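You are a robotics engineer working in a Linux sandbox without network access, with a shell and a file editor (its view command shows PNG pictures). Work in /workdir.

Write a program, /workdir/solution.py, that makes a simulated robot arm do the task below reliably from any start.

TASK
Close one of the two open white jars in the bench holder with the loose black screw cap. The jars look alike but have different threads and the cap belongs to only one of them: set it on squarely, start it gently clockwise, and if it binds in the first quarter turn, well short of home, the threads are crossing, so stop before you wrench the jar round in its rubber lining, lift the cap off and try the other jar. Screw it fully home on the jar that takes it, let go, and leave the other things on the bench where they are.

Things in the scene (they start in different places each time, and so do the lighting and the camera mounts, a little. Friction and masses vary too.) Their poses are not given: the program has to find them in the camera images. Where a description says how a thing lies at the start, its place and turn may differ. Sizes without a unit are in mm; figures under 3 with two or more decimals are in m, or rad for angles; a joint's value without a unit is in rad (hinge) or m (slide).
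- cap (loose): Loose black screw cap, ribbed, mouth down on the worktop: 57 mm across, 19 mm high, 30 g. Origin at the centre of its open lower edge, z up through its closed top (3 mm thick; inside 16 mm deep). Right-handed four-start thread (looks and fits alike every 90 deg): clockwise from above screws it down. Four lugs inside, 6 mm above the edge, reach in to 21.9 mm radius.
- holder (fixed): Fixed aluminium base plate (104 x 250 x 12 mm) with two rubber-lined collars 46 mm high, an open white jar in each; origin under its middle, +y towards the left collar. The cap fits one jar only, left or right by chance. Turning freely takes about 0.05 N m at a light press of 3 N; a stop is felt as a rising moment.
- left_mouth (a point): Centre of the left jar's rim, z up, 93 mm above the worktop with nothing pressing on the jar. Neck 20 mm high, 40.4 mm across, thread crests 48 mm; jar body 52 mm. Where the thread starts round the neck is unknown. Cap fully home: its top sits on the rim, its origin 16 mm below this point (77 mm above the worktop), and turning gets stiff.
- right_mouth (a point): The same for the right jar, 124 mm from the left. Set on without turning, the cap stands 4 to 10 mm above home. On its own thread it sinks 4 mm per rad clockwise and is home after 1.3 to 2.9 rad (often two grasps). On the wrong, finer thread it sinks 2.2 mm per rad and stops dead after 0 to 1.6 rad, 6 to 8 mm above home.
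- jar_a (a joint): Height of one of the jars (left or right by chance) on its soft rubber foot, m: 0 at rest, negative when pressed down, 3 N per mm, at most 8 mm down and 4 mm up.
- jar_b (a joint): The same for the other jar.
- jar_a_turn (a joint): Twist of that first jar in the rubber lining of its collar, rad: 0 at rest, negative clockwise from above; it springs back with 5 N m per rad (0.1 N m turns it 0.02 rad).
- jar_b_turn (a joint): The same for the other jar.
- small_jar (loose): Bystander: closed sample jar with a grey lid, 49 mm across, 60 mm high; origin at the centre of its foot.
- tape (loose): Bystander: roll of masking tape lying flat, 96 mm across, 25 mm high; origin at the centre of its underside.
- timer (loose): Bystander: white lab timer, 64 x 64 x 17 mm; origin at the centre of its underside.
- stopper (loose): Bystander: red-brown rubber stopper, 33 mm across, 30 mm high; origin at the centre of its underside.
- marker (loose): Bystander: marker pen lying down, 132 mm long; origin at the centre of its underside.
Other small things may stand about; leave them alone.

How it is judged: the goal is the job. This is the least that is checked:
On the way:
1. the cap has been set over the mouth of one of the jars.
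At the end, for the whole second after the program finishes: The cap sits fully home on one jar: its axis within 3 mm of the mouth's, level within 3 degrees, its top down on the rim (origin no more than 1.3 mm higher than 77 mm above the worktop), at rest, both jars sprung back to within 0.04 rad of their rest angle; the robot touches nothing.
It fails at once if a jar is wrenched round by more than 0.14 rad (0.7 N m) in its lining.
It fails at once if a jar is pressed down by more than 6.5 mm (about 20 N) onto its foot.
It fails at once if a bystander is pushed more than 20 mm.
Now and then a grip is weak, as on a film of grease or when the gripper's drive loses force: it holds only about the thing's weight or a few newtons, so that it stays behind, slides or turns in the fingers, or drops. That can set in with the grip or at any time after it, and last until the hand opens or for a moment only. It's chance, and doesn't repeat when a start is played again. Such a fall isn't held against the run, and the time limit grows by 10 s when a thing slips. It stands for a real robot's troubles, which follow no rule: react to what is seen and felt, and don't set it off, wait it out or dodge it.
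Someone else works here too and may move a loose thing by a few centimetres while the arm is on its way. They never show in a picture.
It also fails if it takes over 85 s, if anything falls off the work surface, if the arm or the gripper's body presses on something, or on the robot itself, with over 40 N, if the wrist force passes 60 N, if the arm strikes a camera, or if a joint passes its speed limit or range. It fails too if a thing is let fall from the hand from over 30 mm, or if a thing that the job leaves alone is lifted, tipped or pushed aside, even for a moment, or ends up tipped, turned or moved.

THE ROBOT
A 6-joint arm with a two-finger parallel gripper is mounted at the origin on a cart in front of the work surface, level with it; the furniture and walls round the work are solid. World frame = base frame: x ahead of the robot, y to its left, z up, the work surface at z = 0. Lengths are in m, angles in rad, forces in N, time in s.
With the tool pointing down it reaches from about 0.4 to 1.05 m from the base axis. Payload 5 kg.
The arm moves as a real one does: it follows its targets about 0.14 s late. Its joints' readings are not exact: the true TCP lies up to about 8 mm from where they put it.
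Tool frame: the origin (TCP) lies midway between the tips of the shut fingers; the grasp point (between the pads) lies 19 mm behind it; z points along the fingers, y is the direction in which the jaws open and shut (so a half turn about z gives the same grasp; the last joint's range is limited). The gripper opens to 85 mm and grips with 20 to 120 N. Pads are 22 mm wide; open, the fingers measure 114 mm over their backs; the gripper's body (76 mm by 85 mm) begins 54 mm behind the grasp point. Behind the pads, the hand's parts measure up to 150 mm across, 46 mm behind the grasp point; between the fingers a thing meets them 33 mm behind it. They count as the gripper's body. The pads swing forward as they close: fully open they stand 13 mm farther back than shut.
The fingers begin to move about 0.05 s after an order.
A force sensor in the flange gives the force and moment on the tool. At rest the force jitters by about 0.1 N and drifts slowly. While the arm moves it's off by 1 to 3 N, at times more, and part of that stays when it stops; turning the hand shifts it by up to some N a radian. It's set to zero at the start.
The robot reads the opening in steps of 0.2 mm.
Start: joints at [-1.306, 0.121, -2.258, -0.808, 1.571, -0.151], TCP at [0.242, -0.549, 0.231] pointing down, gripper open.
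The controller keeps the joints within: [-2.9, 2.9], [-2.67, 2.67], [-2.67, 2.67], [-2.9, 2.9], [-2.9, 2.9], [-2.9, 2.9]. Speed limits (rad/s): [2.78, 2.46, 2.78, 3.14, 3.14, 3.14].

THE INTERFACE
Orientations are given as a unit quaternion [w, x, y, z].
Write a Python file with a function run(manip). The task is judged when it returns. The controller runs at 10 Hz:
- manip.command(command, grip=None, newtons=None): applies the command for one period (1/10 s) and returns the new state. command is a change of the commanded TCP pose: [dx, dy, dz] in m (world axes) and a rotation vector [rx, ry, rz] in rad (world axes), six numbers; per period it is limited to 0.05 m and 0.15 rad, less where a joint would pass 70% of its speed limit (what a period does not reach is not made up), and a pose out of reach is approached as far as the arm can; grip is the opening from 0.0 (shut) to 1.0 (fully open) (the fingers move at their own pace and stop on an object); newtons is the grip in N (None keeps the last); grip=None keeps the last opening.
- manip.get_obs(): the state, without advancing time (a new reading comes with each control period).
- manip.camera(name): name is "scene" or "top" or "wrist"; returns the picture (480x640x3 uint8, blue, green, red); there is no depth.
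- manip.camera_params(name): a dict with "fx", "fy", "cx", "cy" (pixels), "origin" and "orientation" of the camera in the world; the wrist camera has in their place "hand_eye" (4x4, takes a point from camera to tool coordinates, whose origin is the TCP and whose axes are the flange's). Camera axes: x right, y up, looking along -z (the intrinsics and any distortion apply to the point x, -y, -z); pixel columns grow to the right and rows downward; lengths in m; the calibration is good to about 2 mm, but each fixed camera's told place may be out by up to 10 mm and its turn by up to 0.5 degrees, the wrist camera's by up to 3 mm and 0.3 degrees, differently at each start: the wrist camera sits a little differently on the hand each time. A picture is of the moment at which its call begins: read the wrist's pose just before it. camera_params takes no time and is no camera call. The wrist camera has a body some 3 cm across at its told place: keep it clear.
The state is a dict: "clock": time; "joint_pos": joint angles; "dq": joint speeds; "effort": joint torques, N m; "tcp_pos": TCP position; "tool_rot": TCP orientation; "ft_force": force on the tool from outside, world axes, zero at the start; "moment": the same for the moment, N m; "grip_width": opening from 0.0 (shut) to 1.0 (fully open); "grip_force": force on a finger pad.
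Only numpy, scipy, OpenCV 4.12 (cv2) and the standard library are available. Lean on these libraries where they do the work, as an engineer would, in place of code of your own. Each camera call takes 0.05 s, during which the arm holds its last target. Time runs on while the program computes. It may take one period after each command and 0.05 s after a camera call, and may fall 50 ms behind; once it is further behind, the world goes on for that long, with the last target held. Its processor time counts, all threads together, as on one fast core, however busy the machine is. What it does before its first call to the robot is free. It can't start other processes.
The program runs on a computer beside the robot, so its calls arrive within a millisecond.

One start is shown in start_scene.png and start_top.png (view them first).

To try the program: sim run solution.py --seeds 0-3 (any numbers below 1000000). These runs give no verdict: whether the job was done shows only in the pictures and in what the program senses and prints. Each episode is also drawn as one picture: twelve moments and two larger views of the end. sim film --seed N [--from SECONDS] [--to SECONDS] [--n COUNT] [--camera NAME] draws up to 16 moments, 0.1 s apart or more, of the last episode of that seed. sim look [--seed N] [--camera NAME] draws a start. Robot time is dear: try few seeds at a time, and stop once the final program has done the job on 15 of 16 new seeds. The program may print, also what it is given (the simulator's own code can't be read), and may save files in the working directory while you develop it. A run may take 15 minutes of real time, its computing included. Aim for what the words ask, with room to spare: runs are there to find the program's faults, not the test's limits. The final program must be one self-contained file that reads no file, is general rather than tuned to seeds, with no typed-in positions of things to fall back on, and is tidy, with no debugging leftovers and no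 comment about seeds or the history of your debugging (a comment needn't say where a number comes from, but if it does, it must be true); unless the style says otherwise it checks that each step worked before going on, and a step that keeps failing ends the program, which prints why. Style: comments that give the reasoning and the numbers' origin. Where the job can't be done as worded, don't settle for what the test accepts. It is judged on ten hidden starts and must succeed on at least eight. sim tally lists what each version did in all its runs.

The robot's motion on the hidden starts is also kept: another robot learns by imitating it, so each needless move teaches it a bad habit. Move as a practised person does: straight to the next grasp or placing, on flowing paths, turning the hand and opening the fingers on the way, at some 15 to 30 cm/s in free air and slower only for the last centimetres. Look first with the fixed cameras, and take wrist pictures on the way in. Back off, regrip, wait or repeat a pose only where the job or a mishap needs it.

```bash
cd /workdir; ls -la; sim --help; nproc; python3 -V
```

View /workdir/start_scene.png

View /workdir/start_top.png

```text
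total 892
drwxr-xr-x  3 agent agent   4096 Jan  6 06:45 .
drwxr-xr-x 23 root  root    4096 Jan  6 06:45 ..
drwxr-xr-x  2 agent agent   4096 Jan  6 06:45 pics
-rw-r--r--  1 agent agent 446166 Jan  1  1970 start_scene.png
-rw-r--r--  1 agent agent 454244 Jan  1  1970 start_top.png
usage: sim [-h] {run,look,film,tally} ...

positional arguments:
  {run,look,film,tally}

options:
  -h, --help            show this help message and exit
4
Python 3.13.15
```

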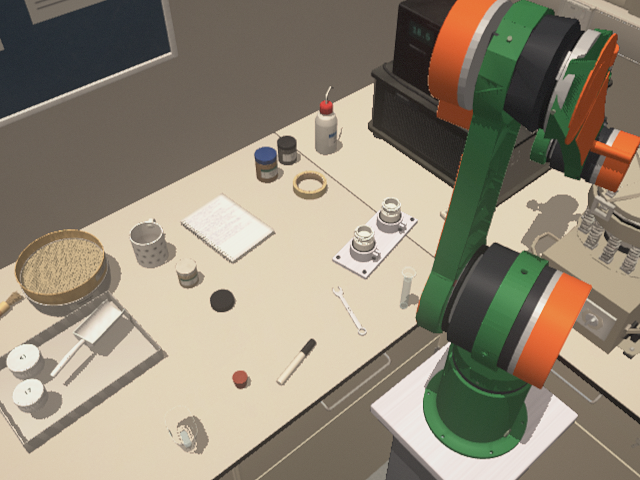

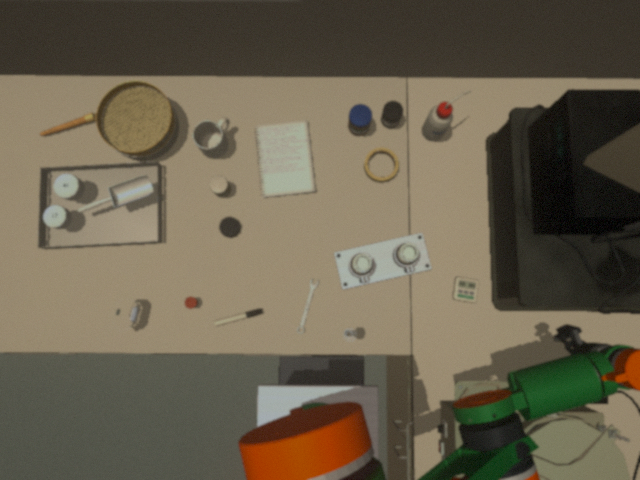

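```bash
cd /workdir; for c in run look film tally; do sim $c --help; done; ls pics; for s in 1 2 3 4 5 6; do sim look --seed $s --camera top; done; ls pics
```

```text
usage: sim run [-h] [--seeds SEEDS] [--film] program

positional arguments:
  program

options:
  -h, --help     show this help message and exit
  --seeds SEEDS
  --film
usage: sim look [-h] [--seed SEED] [--camera CAMERA]

options:
  -h, --help       show this help message and exit
  --seed SEED
  --camera CAMERA
usage: sim film [-h] [--seed SEED] [--from START] [--to STOP] [--n N]
                [--camera CAMERA]

options:
  -h, --help       show this help message and exit
  --seed SEED
  --from START
  --to STOP
  --n N
  --camera CAMERA
usage: sim tally [-h] [program]

positional arguments:
  program

options:
  -h, --help  show this help message and exit
picture: /workdir/pics/look_1.png
picture: /workdir/pics/look_2.png
picture: /workdir/pics/look_3.png
picture: /workdir/pics/look_4.png
picture: /workdir/pics/look_5.png
picture: /workdir/pics/look_6.png
look_1.png
look_2.png
look_3.png
look_4.png
look_5.png
look_6.png
```

```bash
cd /workdir; cat > probe0.py <<'E'
import numpy as np, cv2, pickle, os, time
def run(m):
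    d={'obs':m.get_obs()}
    for c in ('top','scene','wrist'):
        d[c]=m.camera(c); d[c+'_p']=m.camera_params(c)
    os.makedirs('d0',exist_ok=True)
    n=len(os.listdir('d0'))
    pickle.dump(d,open('d0/%d.pkl'%n,'wb'))
    if n==0: print({k:v for k,v in d.items() if k not in('top','scene','wrist')})
E
sim run probe0.py --seeds 0; python3 -c "
import cv2,numpy as np
I=[cv2.imread('pics/look_%d.png'%i) for i in range(1,7)]
print(I[0].shape)
cv2.imwrite('m.png',np.vstack([np.hstack(I[0:3]),np.hstack(I[3:6])]))"
```

View /workdir/m.png

```text
seed 0: ran (1.45 s)
  peaks (forces smoothed over 0.04 s; joint_speed as a share of its limit): {'wrist_N': 0.02, 'joint_speed': 0.0}
  printed:
    {'obs': {'clock': 0.0, 'joint_pos': array([-1.30610219,  0.12127339, -2.25867039, -0.80800347,  1.57080009,
           -0.15110546]), 'dq': array([ 8.05212481e-04, -5.31031531e-04, -1.94202886e-03, -9.62442804e-04,
           -1.65964798e-03,  5.94818837e-05]), 'effort': array([ 4.86843210e-02, -4.04678581e+01,  3.18863433e+01, -8.41582327e+00,
           -1.25584612e-02,  2.38429852e-02]), 'tcp_pos': array([ 0.2422304 , -0.54849215,  0.23073977]), 'tool_rot': array([-3.82252696e-04,  8.37830850e-01, -5.45929611e-01, -4.25511872e-04]), 'ft_force': array([0., 0., 0.]), 'moment': array([-3.38280137e-05, -4.75970960e-04,  2.87919784e-04]), 'grip_force': 0.0, 'grip_width': 0.9990632318501169}, 'top_p': {'fx': 511.1259330672016, 'fy': 511.1259330672016, 'cx': 326.93406952891235, 'cy': 238.81245775538207, 'origin': array([0.36166744, 0.00616186, 1.38381658]), 'orientation': array([-0.70503708, -0.05303058,  0.05431256,  0.70509617])}, 'scene_p': {'fx': 642.269443728407, 'fy': 642.269443728407, 'cx': 322.26637205364983, 'cy': 234.96064663198268, 'origin': array([-0.28762798,  0.66224093,  1.23130777]), 'orientation': array([-0.37791959, -0.15711038,  0.32761865,  0.85156276])}, 'wrist_p': {'fx': 407.88780637943813, 'fy': 407.88780637943813, 'cx': 321.4719560853392, 'cy': 241.14562060699305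, 'hand_eye': array([[ 6.55147063e-04,  9.45701919e-01,  3.25034538e-01,
             8.40671441e-02],
           [ 9.99999676e-01, -7.71368966e-04,  2.28708807e-04,
            -1.36519044e-02],
           [ 4.67011913e-04,  3.25034282e-01, -9.45702119e-01,
            -1.42000177e-01],
           [ 0.00000000e+00,  0.00000000e+00,  0.00000000e+00,
             1.00000000e+00]])}}
1 run
(480, 640, 3)
```

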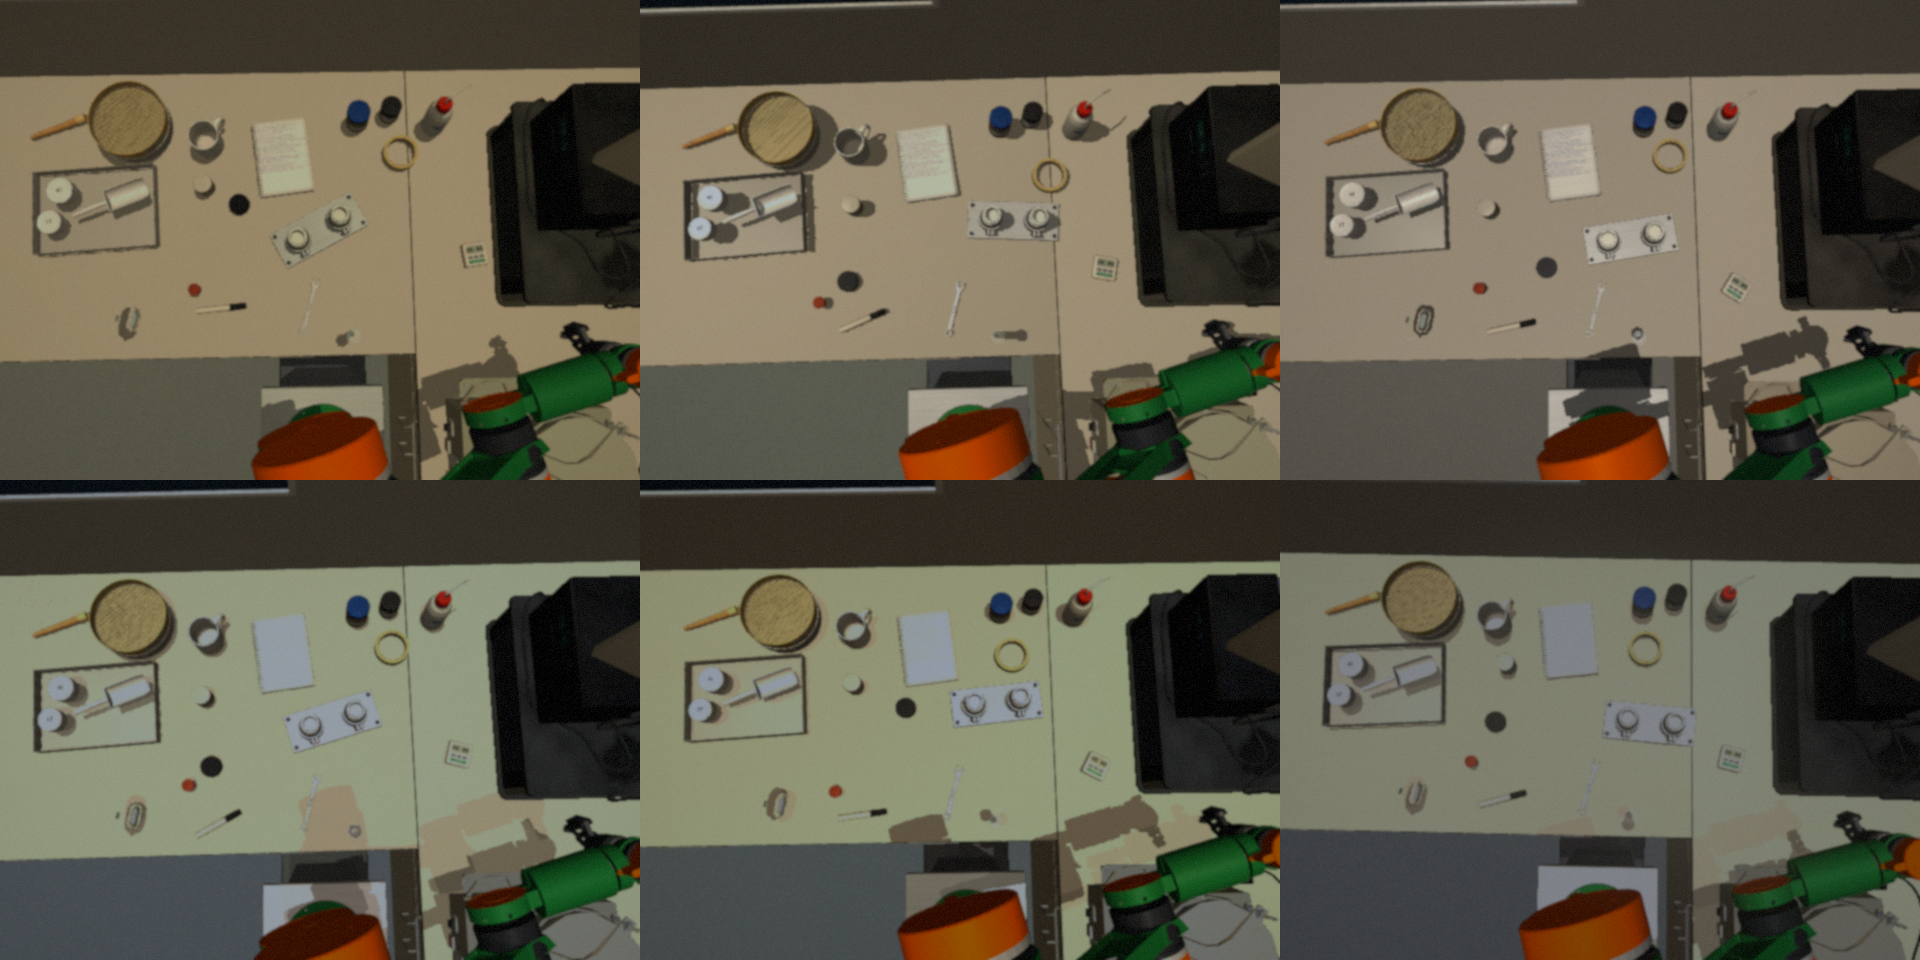

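```bash
cd /workdir; sim run probe0.py --seeds 1-7 | grep -c ran; ls d0; python3 -c "
import cv2,numpy as np,pickle
D=[pickle.load(open('d0/%d.pkl'%i,'rb')) for i in range(8)]
for d in D: print(d['top_p']['origin'],d['scene_p']['origin'],d['wrist_p']['hand_eye'][:3,3],d['wrist_p']['fx'],d['obs']['tcp_pos'])
r=lambda a:cv2.resize(a,None,fx=3,fy=3,interpolation=cv2.INTER_CUBIC)
cv2.imwrite('m.png',np.vstack([np.hstack([r(d['top'][170:310,190:450]),r(d['scene'][180:320,190:450])]) for d in D[:4]]))
cv2.imwrite('w.png',np.hstack([d['wrist'] for d in D[:2]]))"
```

View /workdir/m.png

View /workdir/w.png

```text
7
0.pkl
1.pkl
2.pkl
3.pkl
4.pkl
5.pkl
6.pkl
7.pkl
[0.36166744 0.00616186 1.38381658] [-0.28762798  0.66224093  1.23130777] [ 0.08406714 -0.0136519  -0.14200018] 407.88780637943813 [ 0.2422304  -0.54849215  0.23073977]
[ 0.36105993 -0.01263339  1.40356788] [-0.28272021  0.67774338  1.24048763] [ 0.08406639 -0.01365358 -0.14200208] 407.88780637943813 [ 0.24223268 -0.54848853  0.2307362 ]
[ 0.34627506 -0.01245629  1.40949481] [-0.29357473  0.66516388  1.23593406] [ 0.08406373 -0.01365733 -0.14200564] 407.88780637943813 [ 0.24223298 -0.54848953  0.23073727]
[ 0.35649657 -0.0030188   1.37615684] [-0.26972642  0.68179416  1.23014607] [ 0.08406754 -0.01365359 -0.14200296] 407.88780637943813 [ 0.24223159 -0.54848989  0.23073701]
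[ 0.35950693 -0.00539282  1.37100632] [-0.27665947  0.68734062  1.25537995] [ 0.08406884 -0.01365303 -0.1420031 ] 407.88780637943813 [ 0.24223193 -0.54848924  0.23073638]
[ 0.33518271 -0.00593303  1.40218978] [-0.27881644  0.69242923  1.23091059] [ 0.08406342 -0.01365632 -0.1420039 ] 407.88780637943813 [ 0.24223272 -0.54849042  0.23073925]
[ 0.34119401 -0.02365819  1.40594919] [-0.26896022  0.69348231  1.25608856] [ 0.08406753 -0.01365342 -0.1420027 ] 407.88780637943813 [ 0.24222923 -0.54849105  0.23073871]
[0.35681091 0.00379283 1.37391368] [-0.30262878  0.67221189  1.22574528] [ 0.08407011 -0.01365404 -0.14200556] 407.88780637943813 [ 0.24223079 -0.54849076  0.23073744]
```

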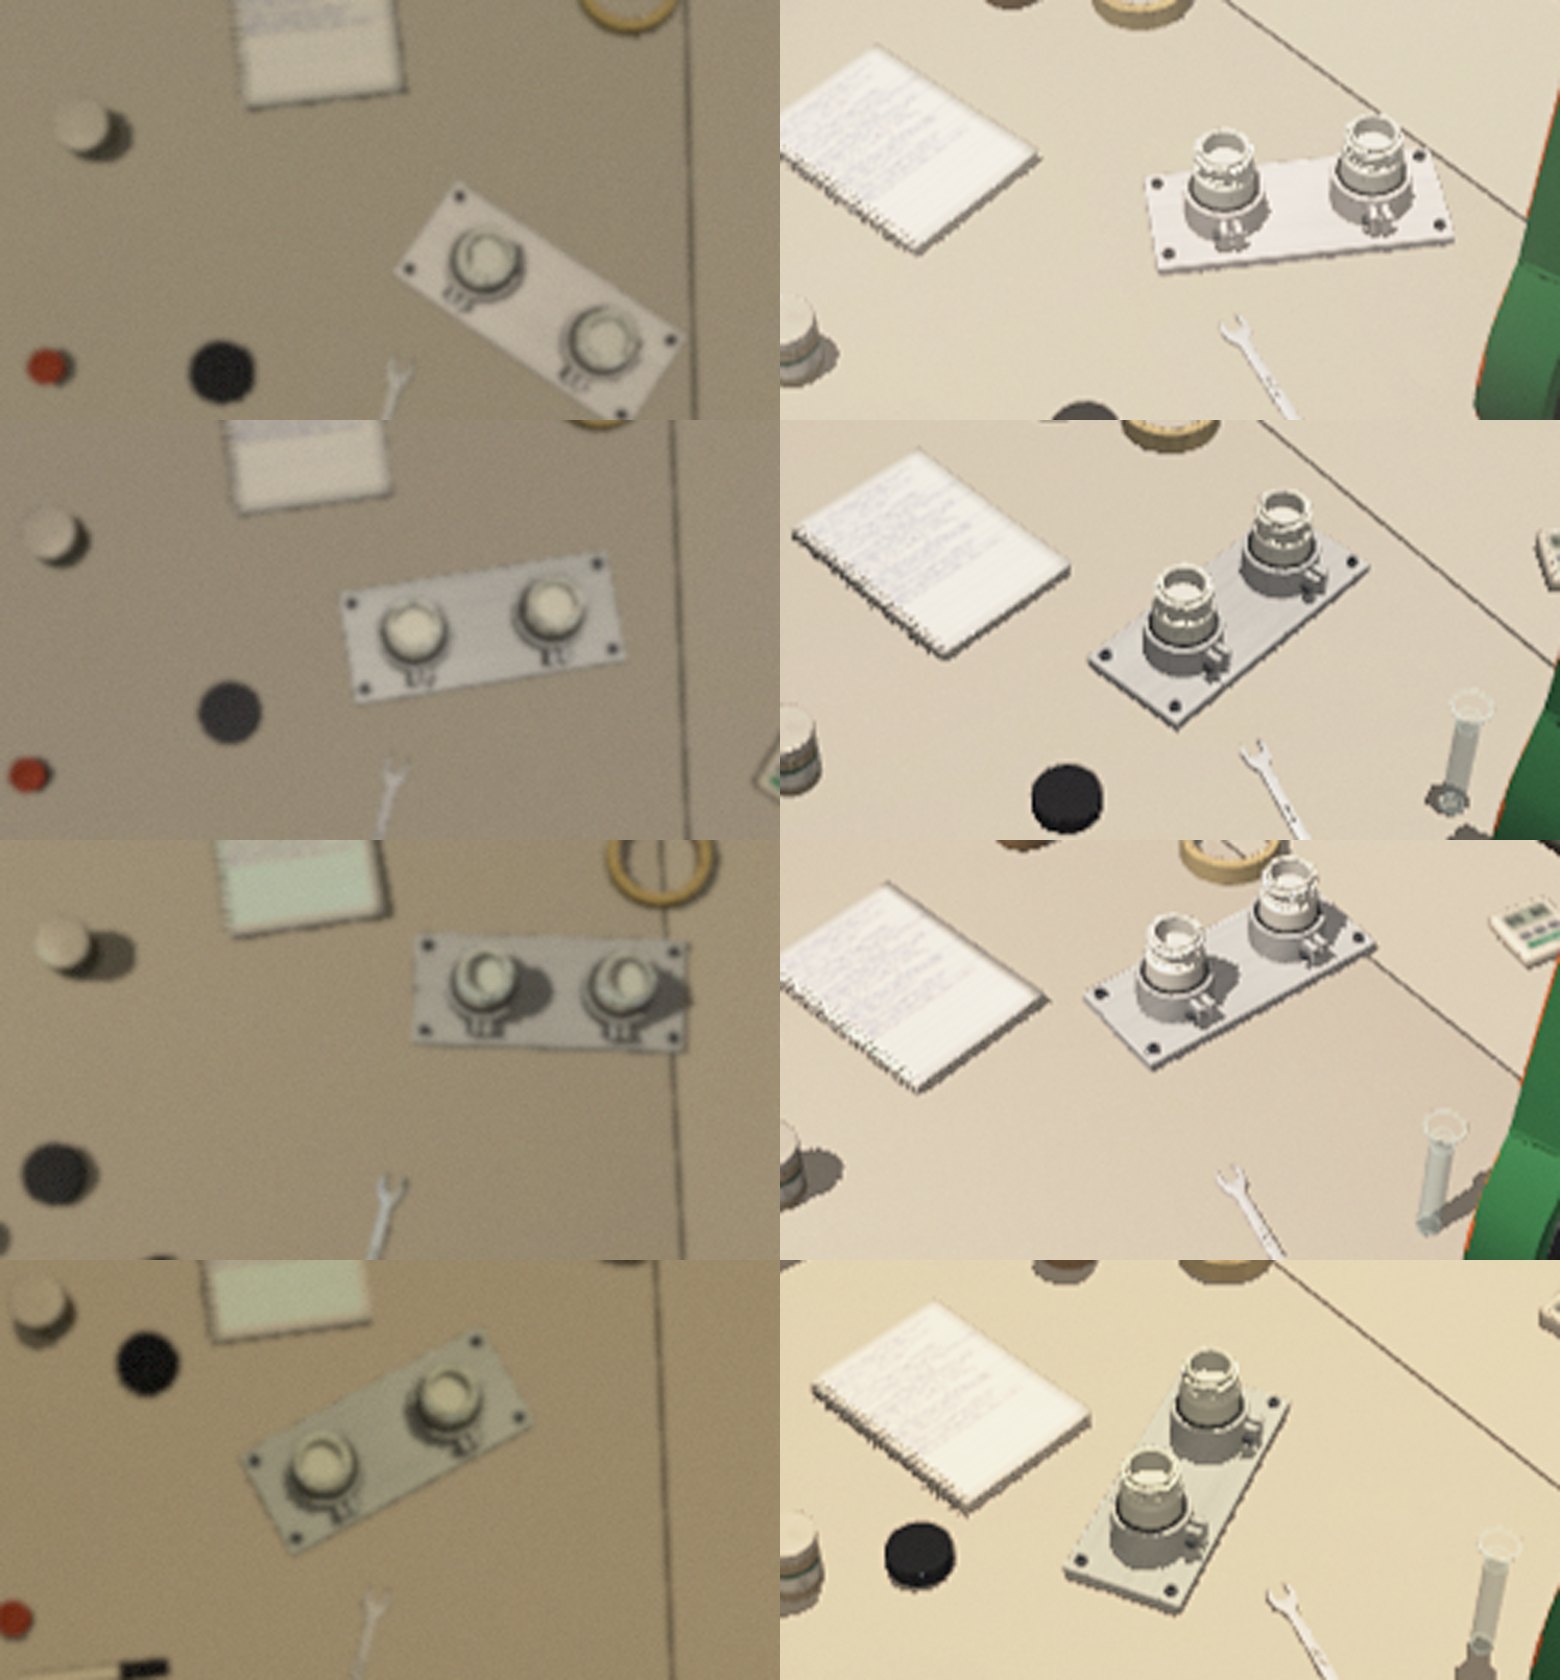

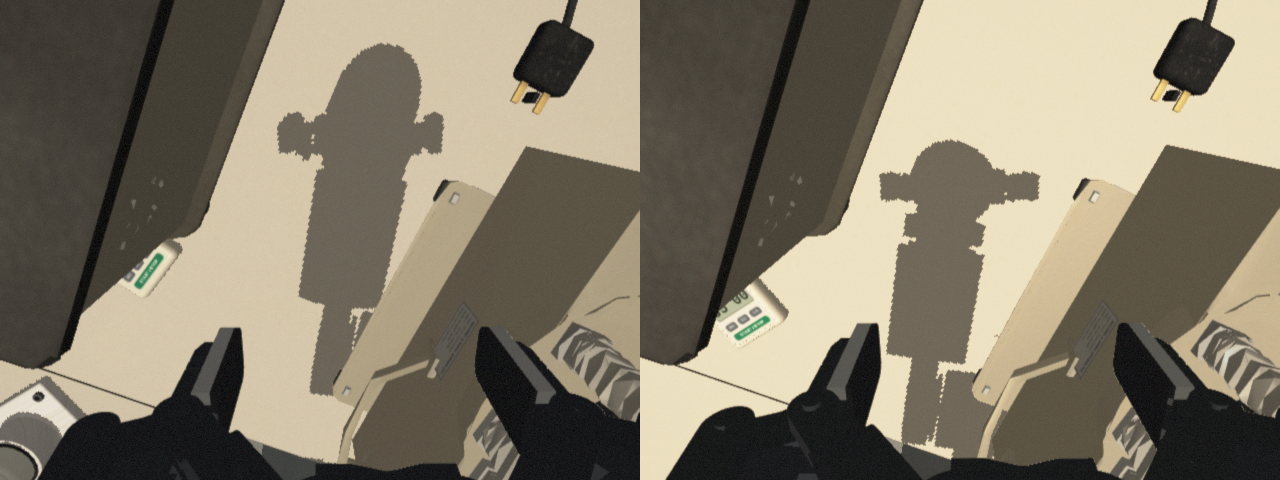

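```bash
cd /workdir; cat > t1.py <<'E'
import cv2,numpy as np,pickle,itertools
from scipy.spatial.transform import Rotation as Rot
def rq(q): return Rot.from_quat([q[1],q[2],q[3],q[0]]).as_matrix()
class Cam:
    def __init__(s,p):
        s.K=np.array([[p['fx'],0,p['cx']],[0,p['fy'],p['cy']],[0,0,1]]); s.o=p['origin']; s.R=rq(p['orientation'])@np.diag([1,-1,-1])
    def proj(s,P):
        c=(P-s.o)@s.R@s.K.T; return c[...,:2]/c[...,2:]
def rect(im,c,z,res=0.002):
    X,Y=np.meshgrid(np.arange(0.25,1.1,res),np.arange(-0.6,0.6,res),indexing='ij')
    uv=c.proj(np.stack([X,Y,X*0+z],-1)).astype('f4')
    return cv2.remap(im,uv[...,0],uv[...,1],cv2.INTER_CUBIC)
out=[]
for i in range(8):
    d=pickle.load(open('d0/%d.pkl'%i,'rb'))
    r=rect(d['top'],Cam(d['top_p']),0.012); s=rect(d['scene'],Cam(d['scene_p']),0.012)
    if i<2: out.append(np.hstack([r[::-1,::-1],s[::-1,::-1]]))
    g=np.log(cv2.cvtColor(r,6).astype('f4')+8)
    g=cv2.GaussianBlur(g,(0,0),1)
    bh=cv2.morphologyEx(g,cv2.MORPH_BLACKHAT,cv2.getStructuringElement(2,(11,11)))
    xx=cv2.Sobel(g,-1,2,0,ksize=5);yy=cv2.Sobel(g,-1,0,2,ksize=5);xy=cv2.Sobel(g,-1,1,1,ksize=5)
    l=((xx+yy)/2-np.sqrt((xx-yy)**2/4+xy**2))
    pk=np.argwhere((l==cv2.dilate(l,np.ones((7,7))))&(l>1.5))
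    P=pk*0.002+[0.25,-0.6]
    m=(P[:,0]>.4)&(P[:,0]<.75)&(abs(P[:,1]+.1)<.22)
    print(i,len(P),[(tuple(np.round(p,3).tolist()),round(float(l[tuple(k)]),1)) for p,k in zip(P[m],pk[m])])
cv2.imwrite('m.png',np.vstack(out))
E
python3 t1.py
```

View /workdir/m.png

```text
0 252 [((0.422, -0.13), 2.1), ((0.448, -0.2), 1.6), ((0.452, -0.228), 5.7), ((0.48, -0.048), 1.6), ((0.494, -0.026), 1.7), ((0.514, -0.092), 2.4), ((0.516, 0.006), 5.8), ((0.582, -0.04), 5.6), ((0.68, 0.01), 2.1), ((0.732, -0.202), 1.8)]
1 261 [((0.494, 0.032), 5.3), ((0.498, -0.01), 1.8), ((0.518, -0.132), 2.1), ((0.528, -0.194), 5.4), ((0.574, 0.044), 5.1), ((0.608, -0.184), 4.8)]
2 262 [((0.544, -0.246), 1.8), ((0.558, -0.248), 5.3), ((0.558, -0.212), 1.9), ((0.56, -0.198), 2.5), ((0.568, -0.086), 2.5), ((0.568, -0.07), 1.9), ((0.572, -0.212), 2.0), ((0.574, -0.02), 4.9), ((0.578, -0.086), 2.0), ((0.592, -0.264), 1.9), ((0.596, -0.098), 1.9), ((0.64, -0.254), 4.8), ((0.654, -0.024), 5.5), ((0.682, -0.246), 2.2), ((0.684, 0.01), 2.1)]
3 293 [((0.47, 0.096), 5.5), ((0.486, 0.06), 2.4), ((0.544, -0.05), 3.1), ((0.554, -0.048), 1.8), ((0.576, -0.106), 5.3), ((0.586, -0.014), 1.7), ((0.646, -0.068), 5.7), ((0.722, -0.234), 2.2)]
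4 302 [((0.496, 0.068), 5.1), ((0.55, -0.09), 2.2), ((0.558, -0.152), 5.6), ((0.574, 0.088), 5.9), ((0.634, -0.13), 5.5)]
5 300 [((0.552, 0.016), 5.0), ((0.556, -0.024), 1.7), ((0.566, -0.164), 1.8), ((0.568, -0.148), 2.7), ((0.574, -0.21), 4.9), ((0.578, -0.15), 2.2), ((0.606, -0.004), 2.3), ((0.632, 0.022), 5.0), ((0.652, -0.204), 4.9)]
6 123 [((0.49, -0.248), 4.4), ((0.506, -0.02), 3.5), ((0.57, -0.254), 3.9), ((0.586, -0.024), 3.6), ((0.672, 0.014), 1.5)]
7 330 [((0.528, 0.074), 6.2), ((0.534, -0.09), 2.3), ((0.538, -0.154), 5.3), ((0.548, 0.036), 1.6), ((0.608, 0.078), 5.3), ((0.618, -0.15), 5.3)]
```

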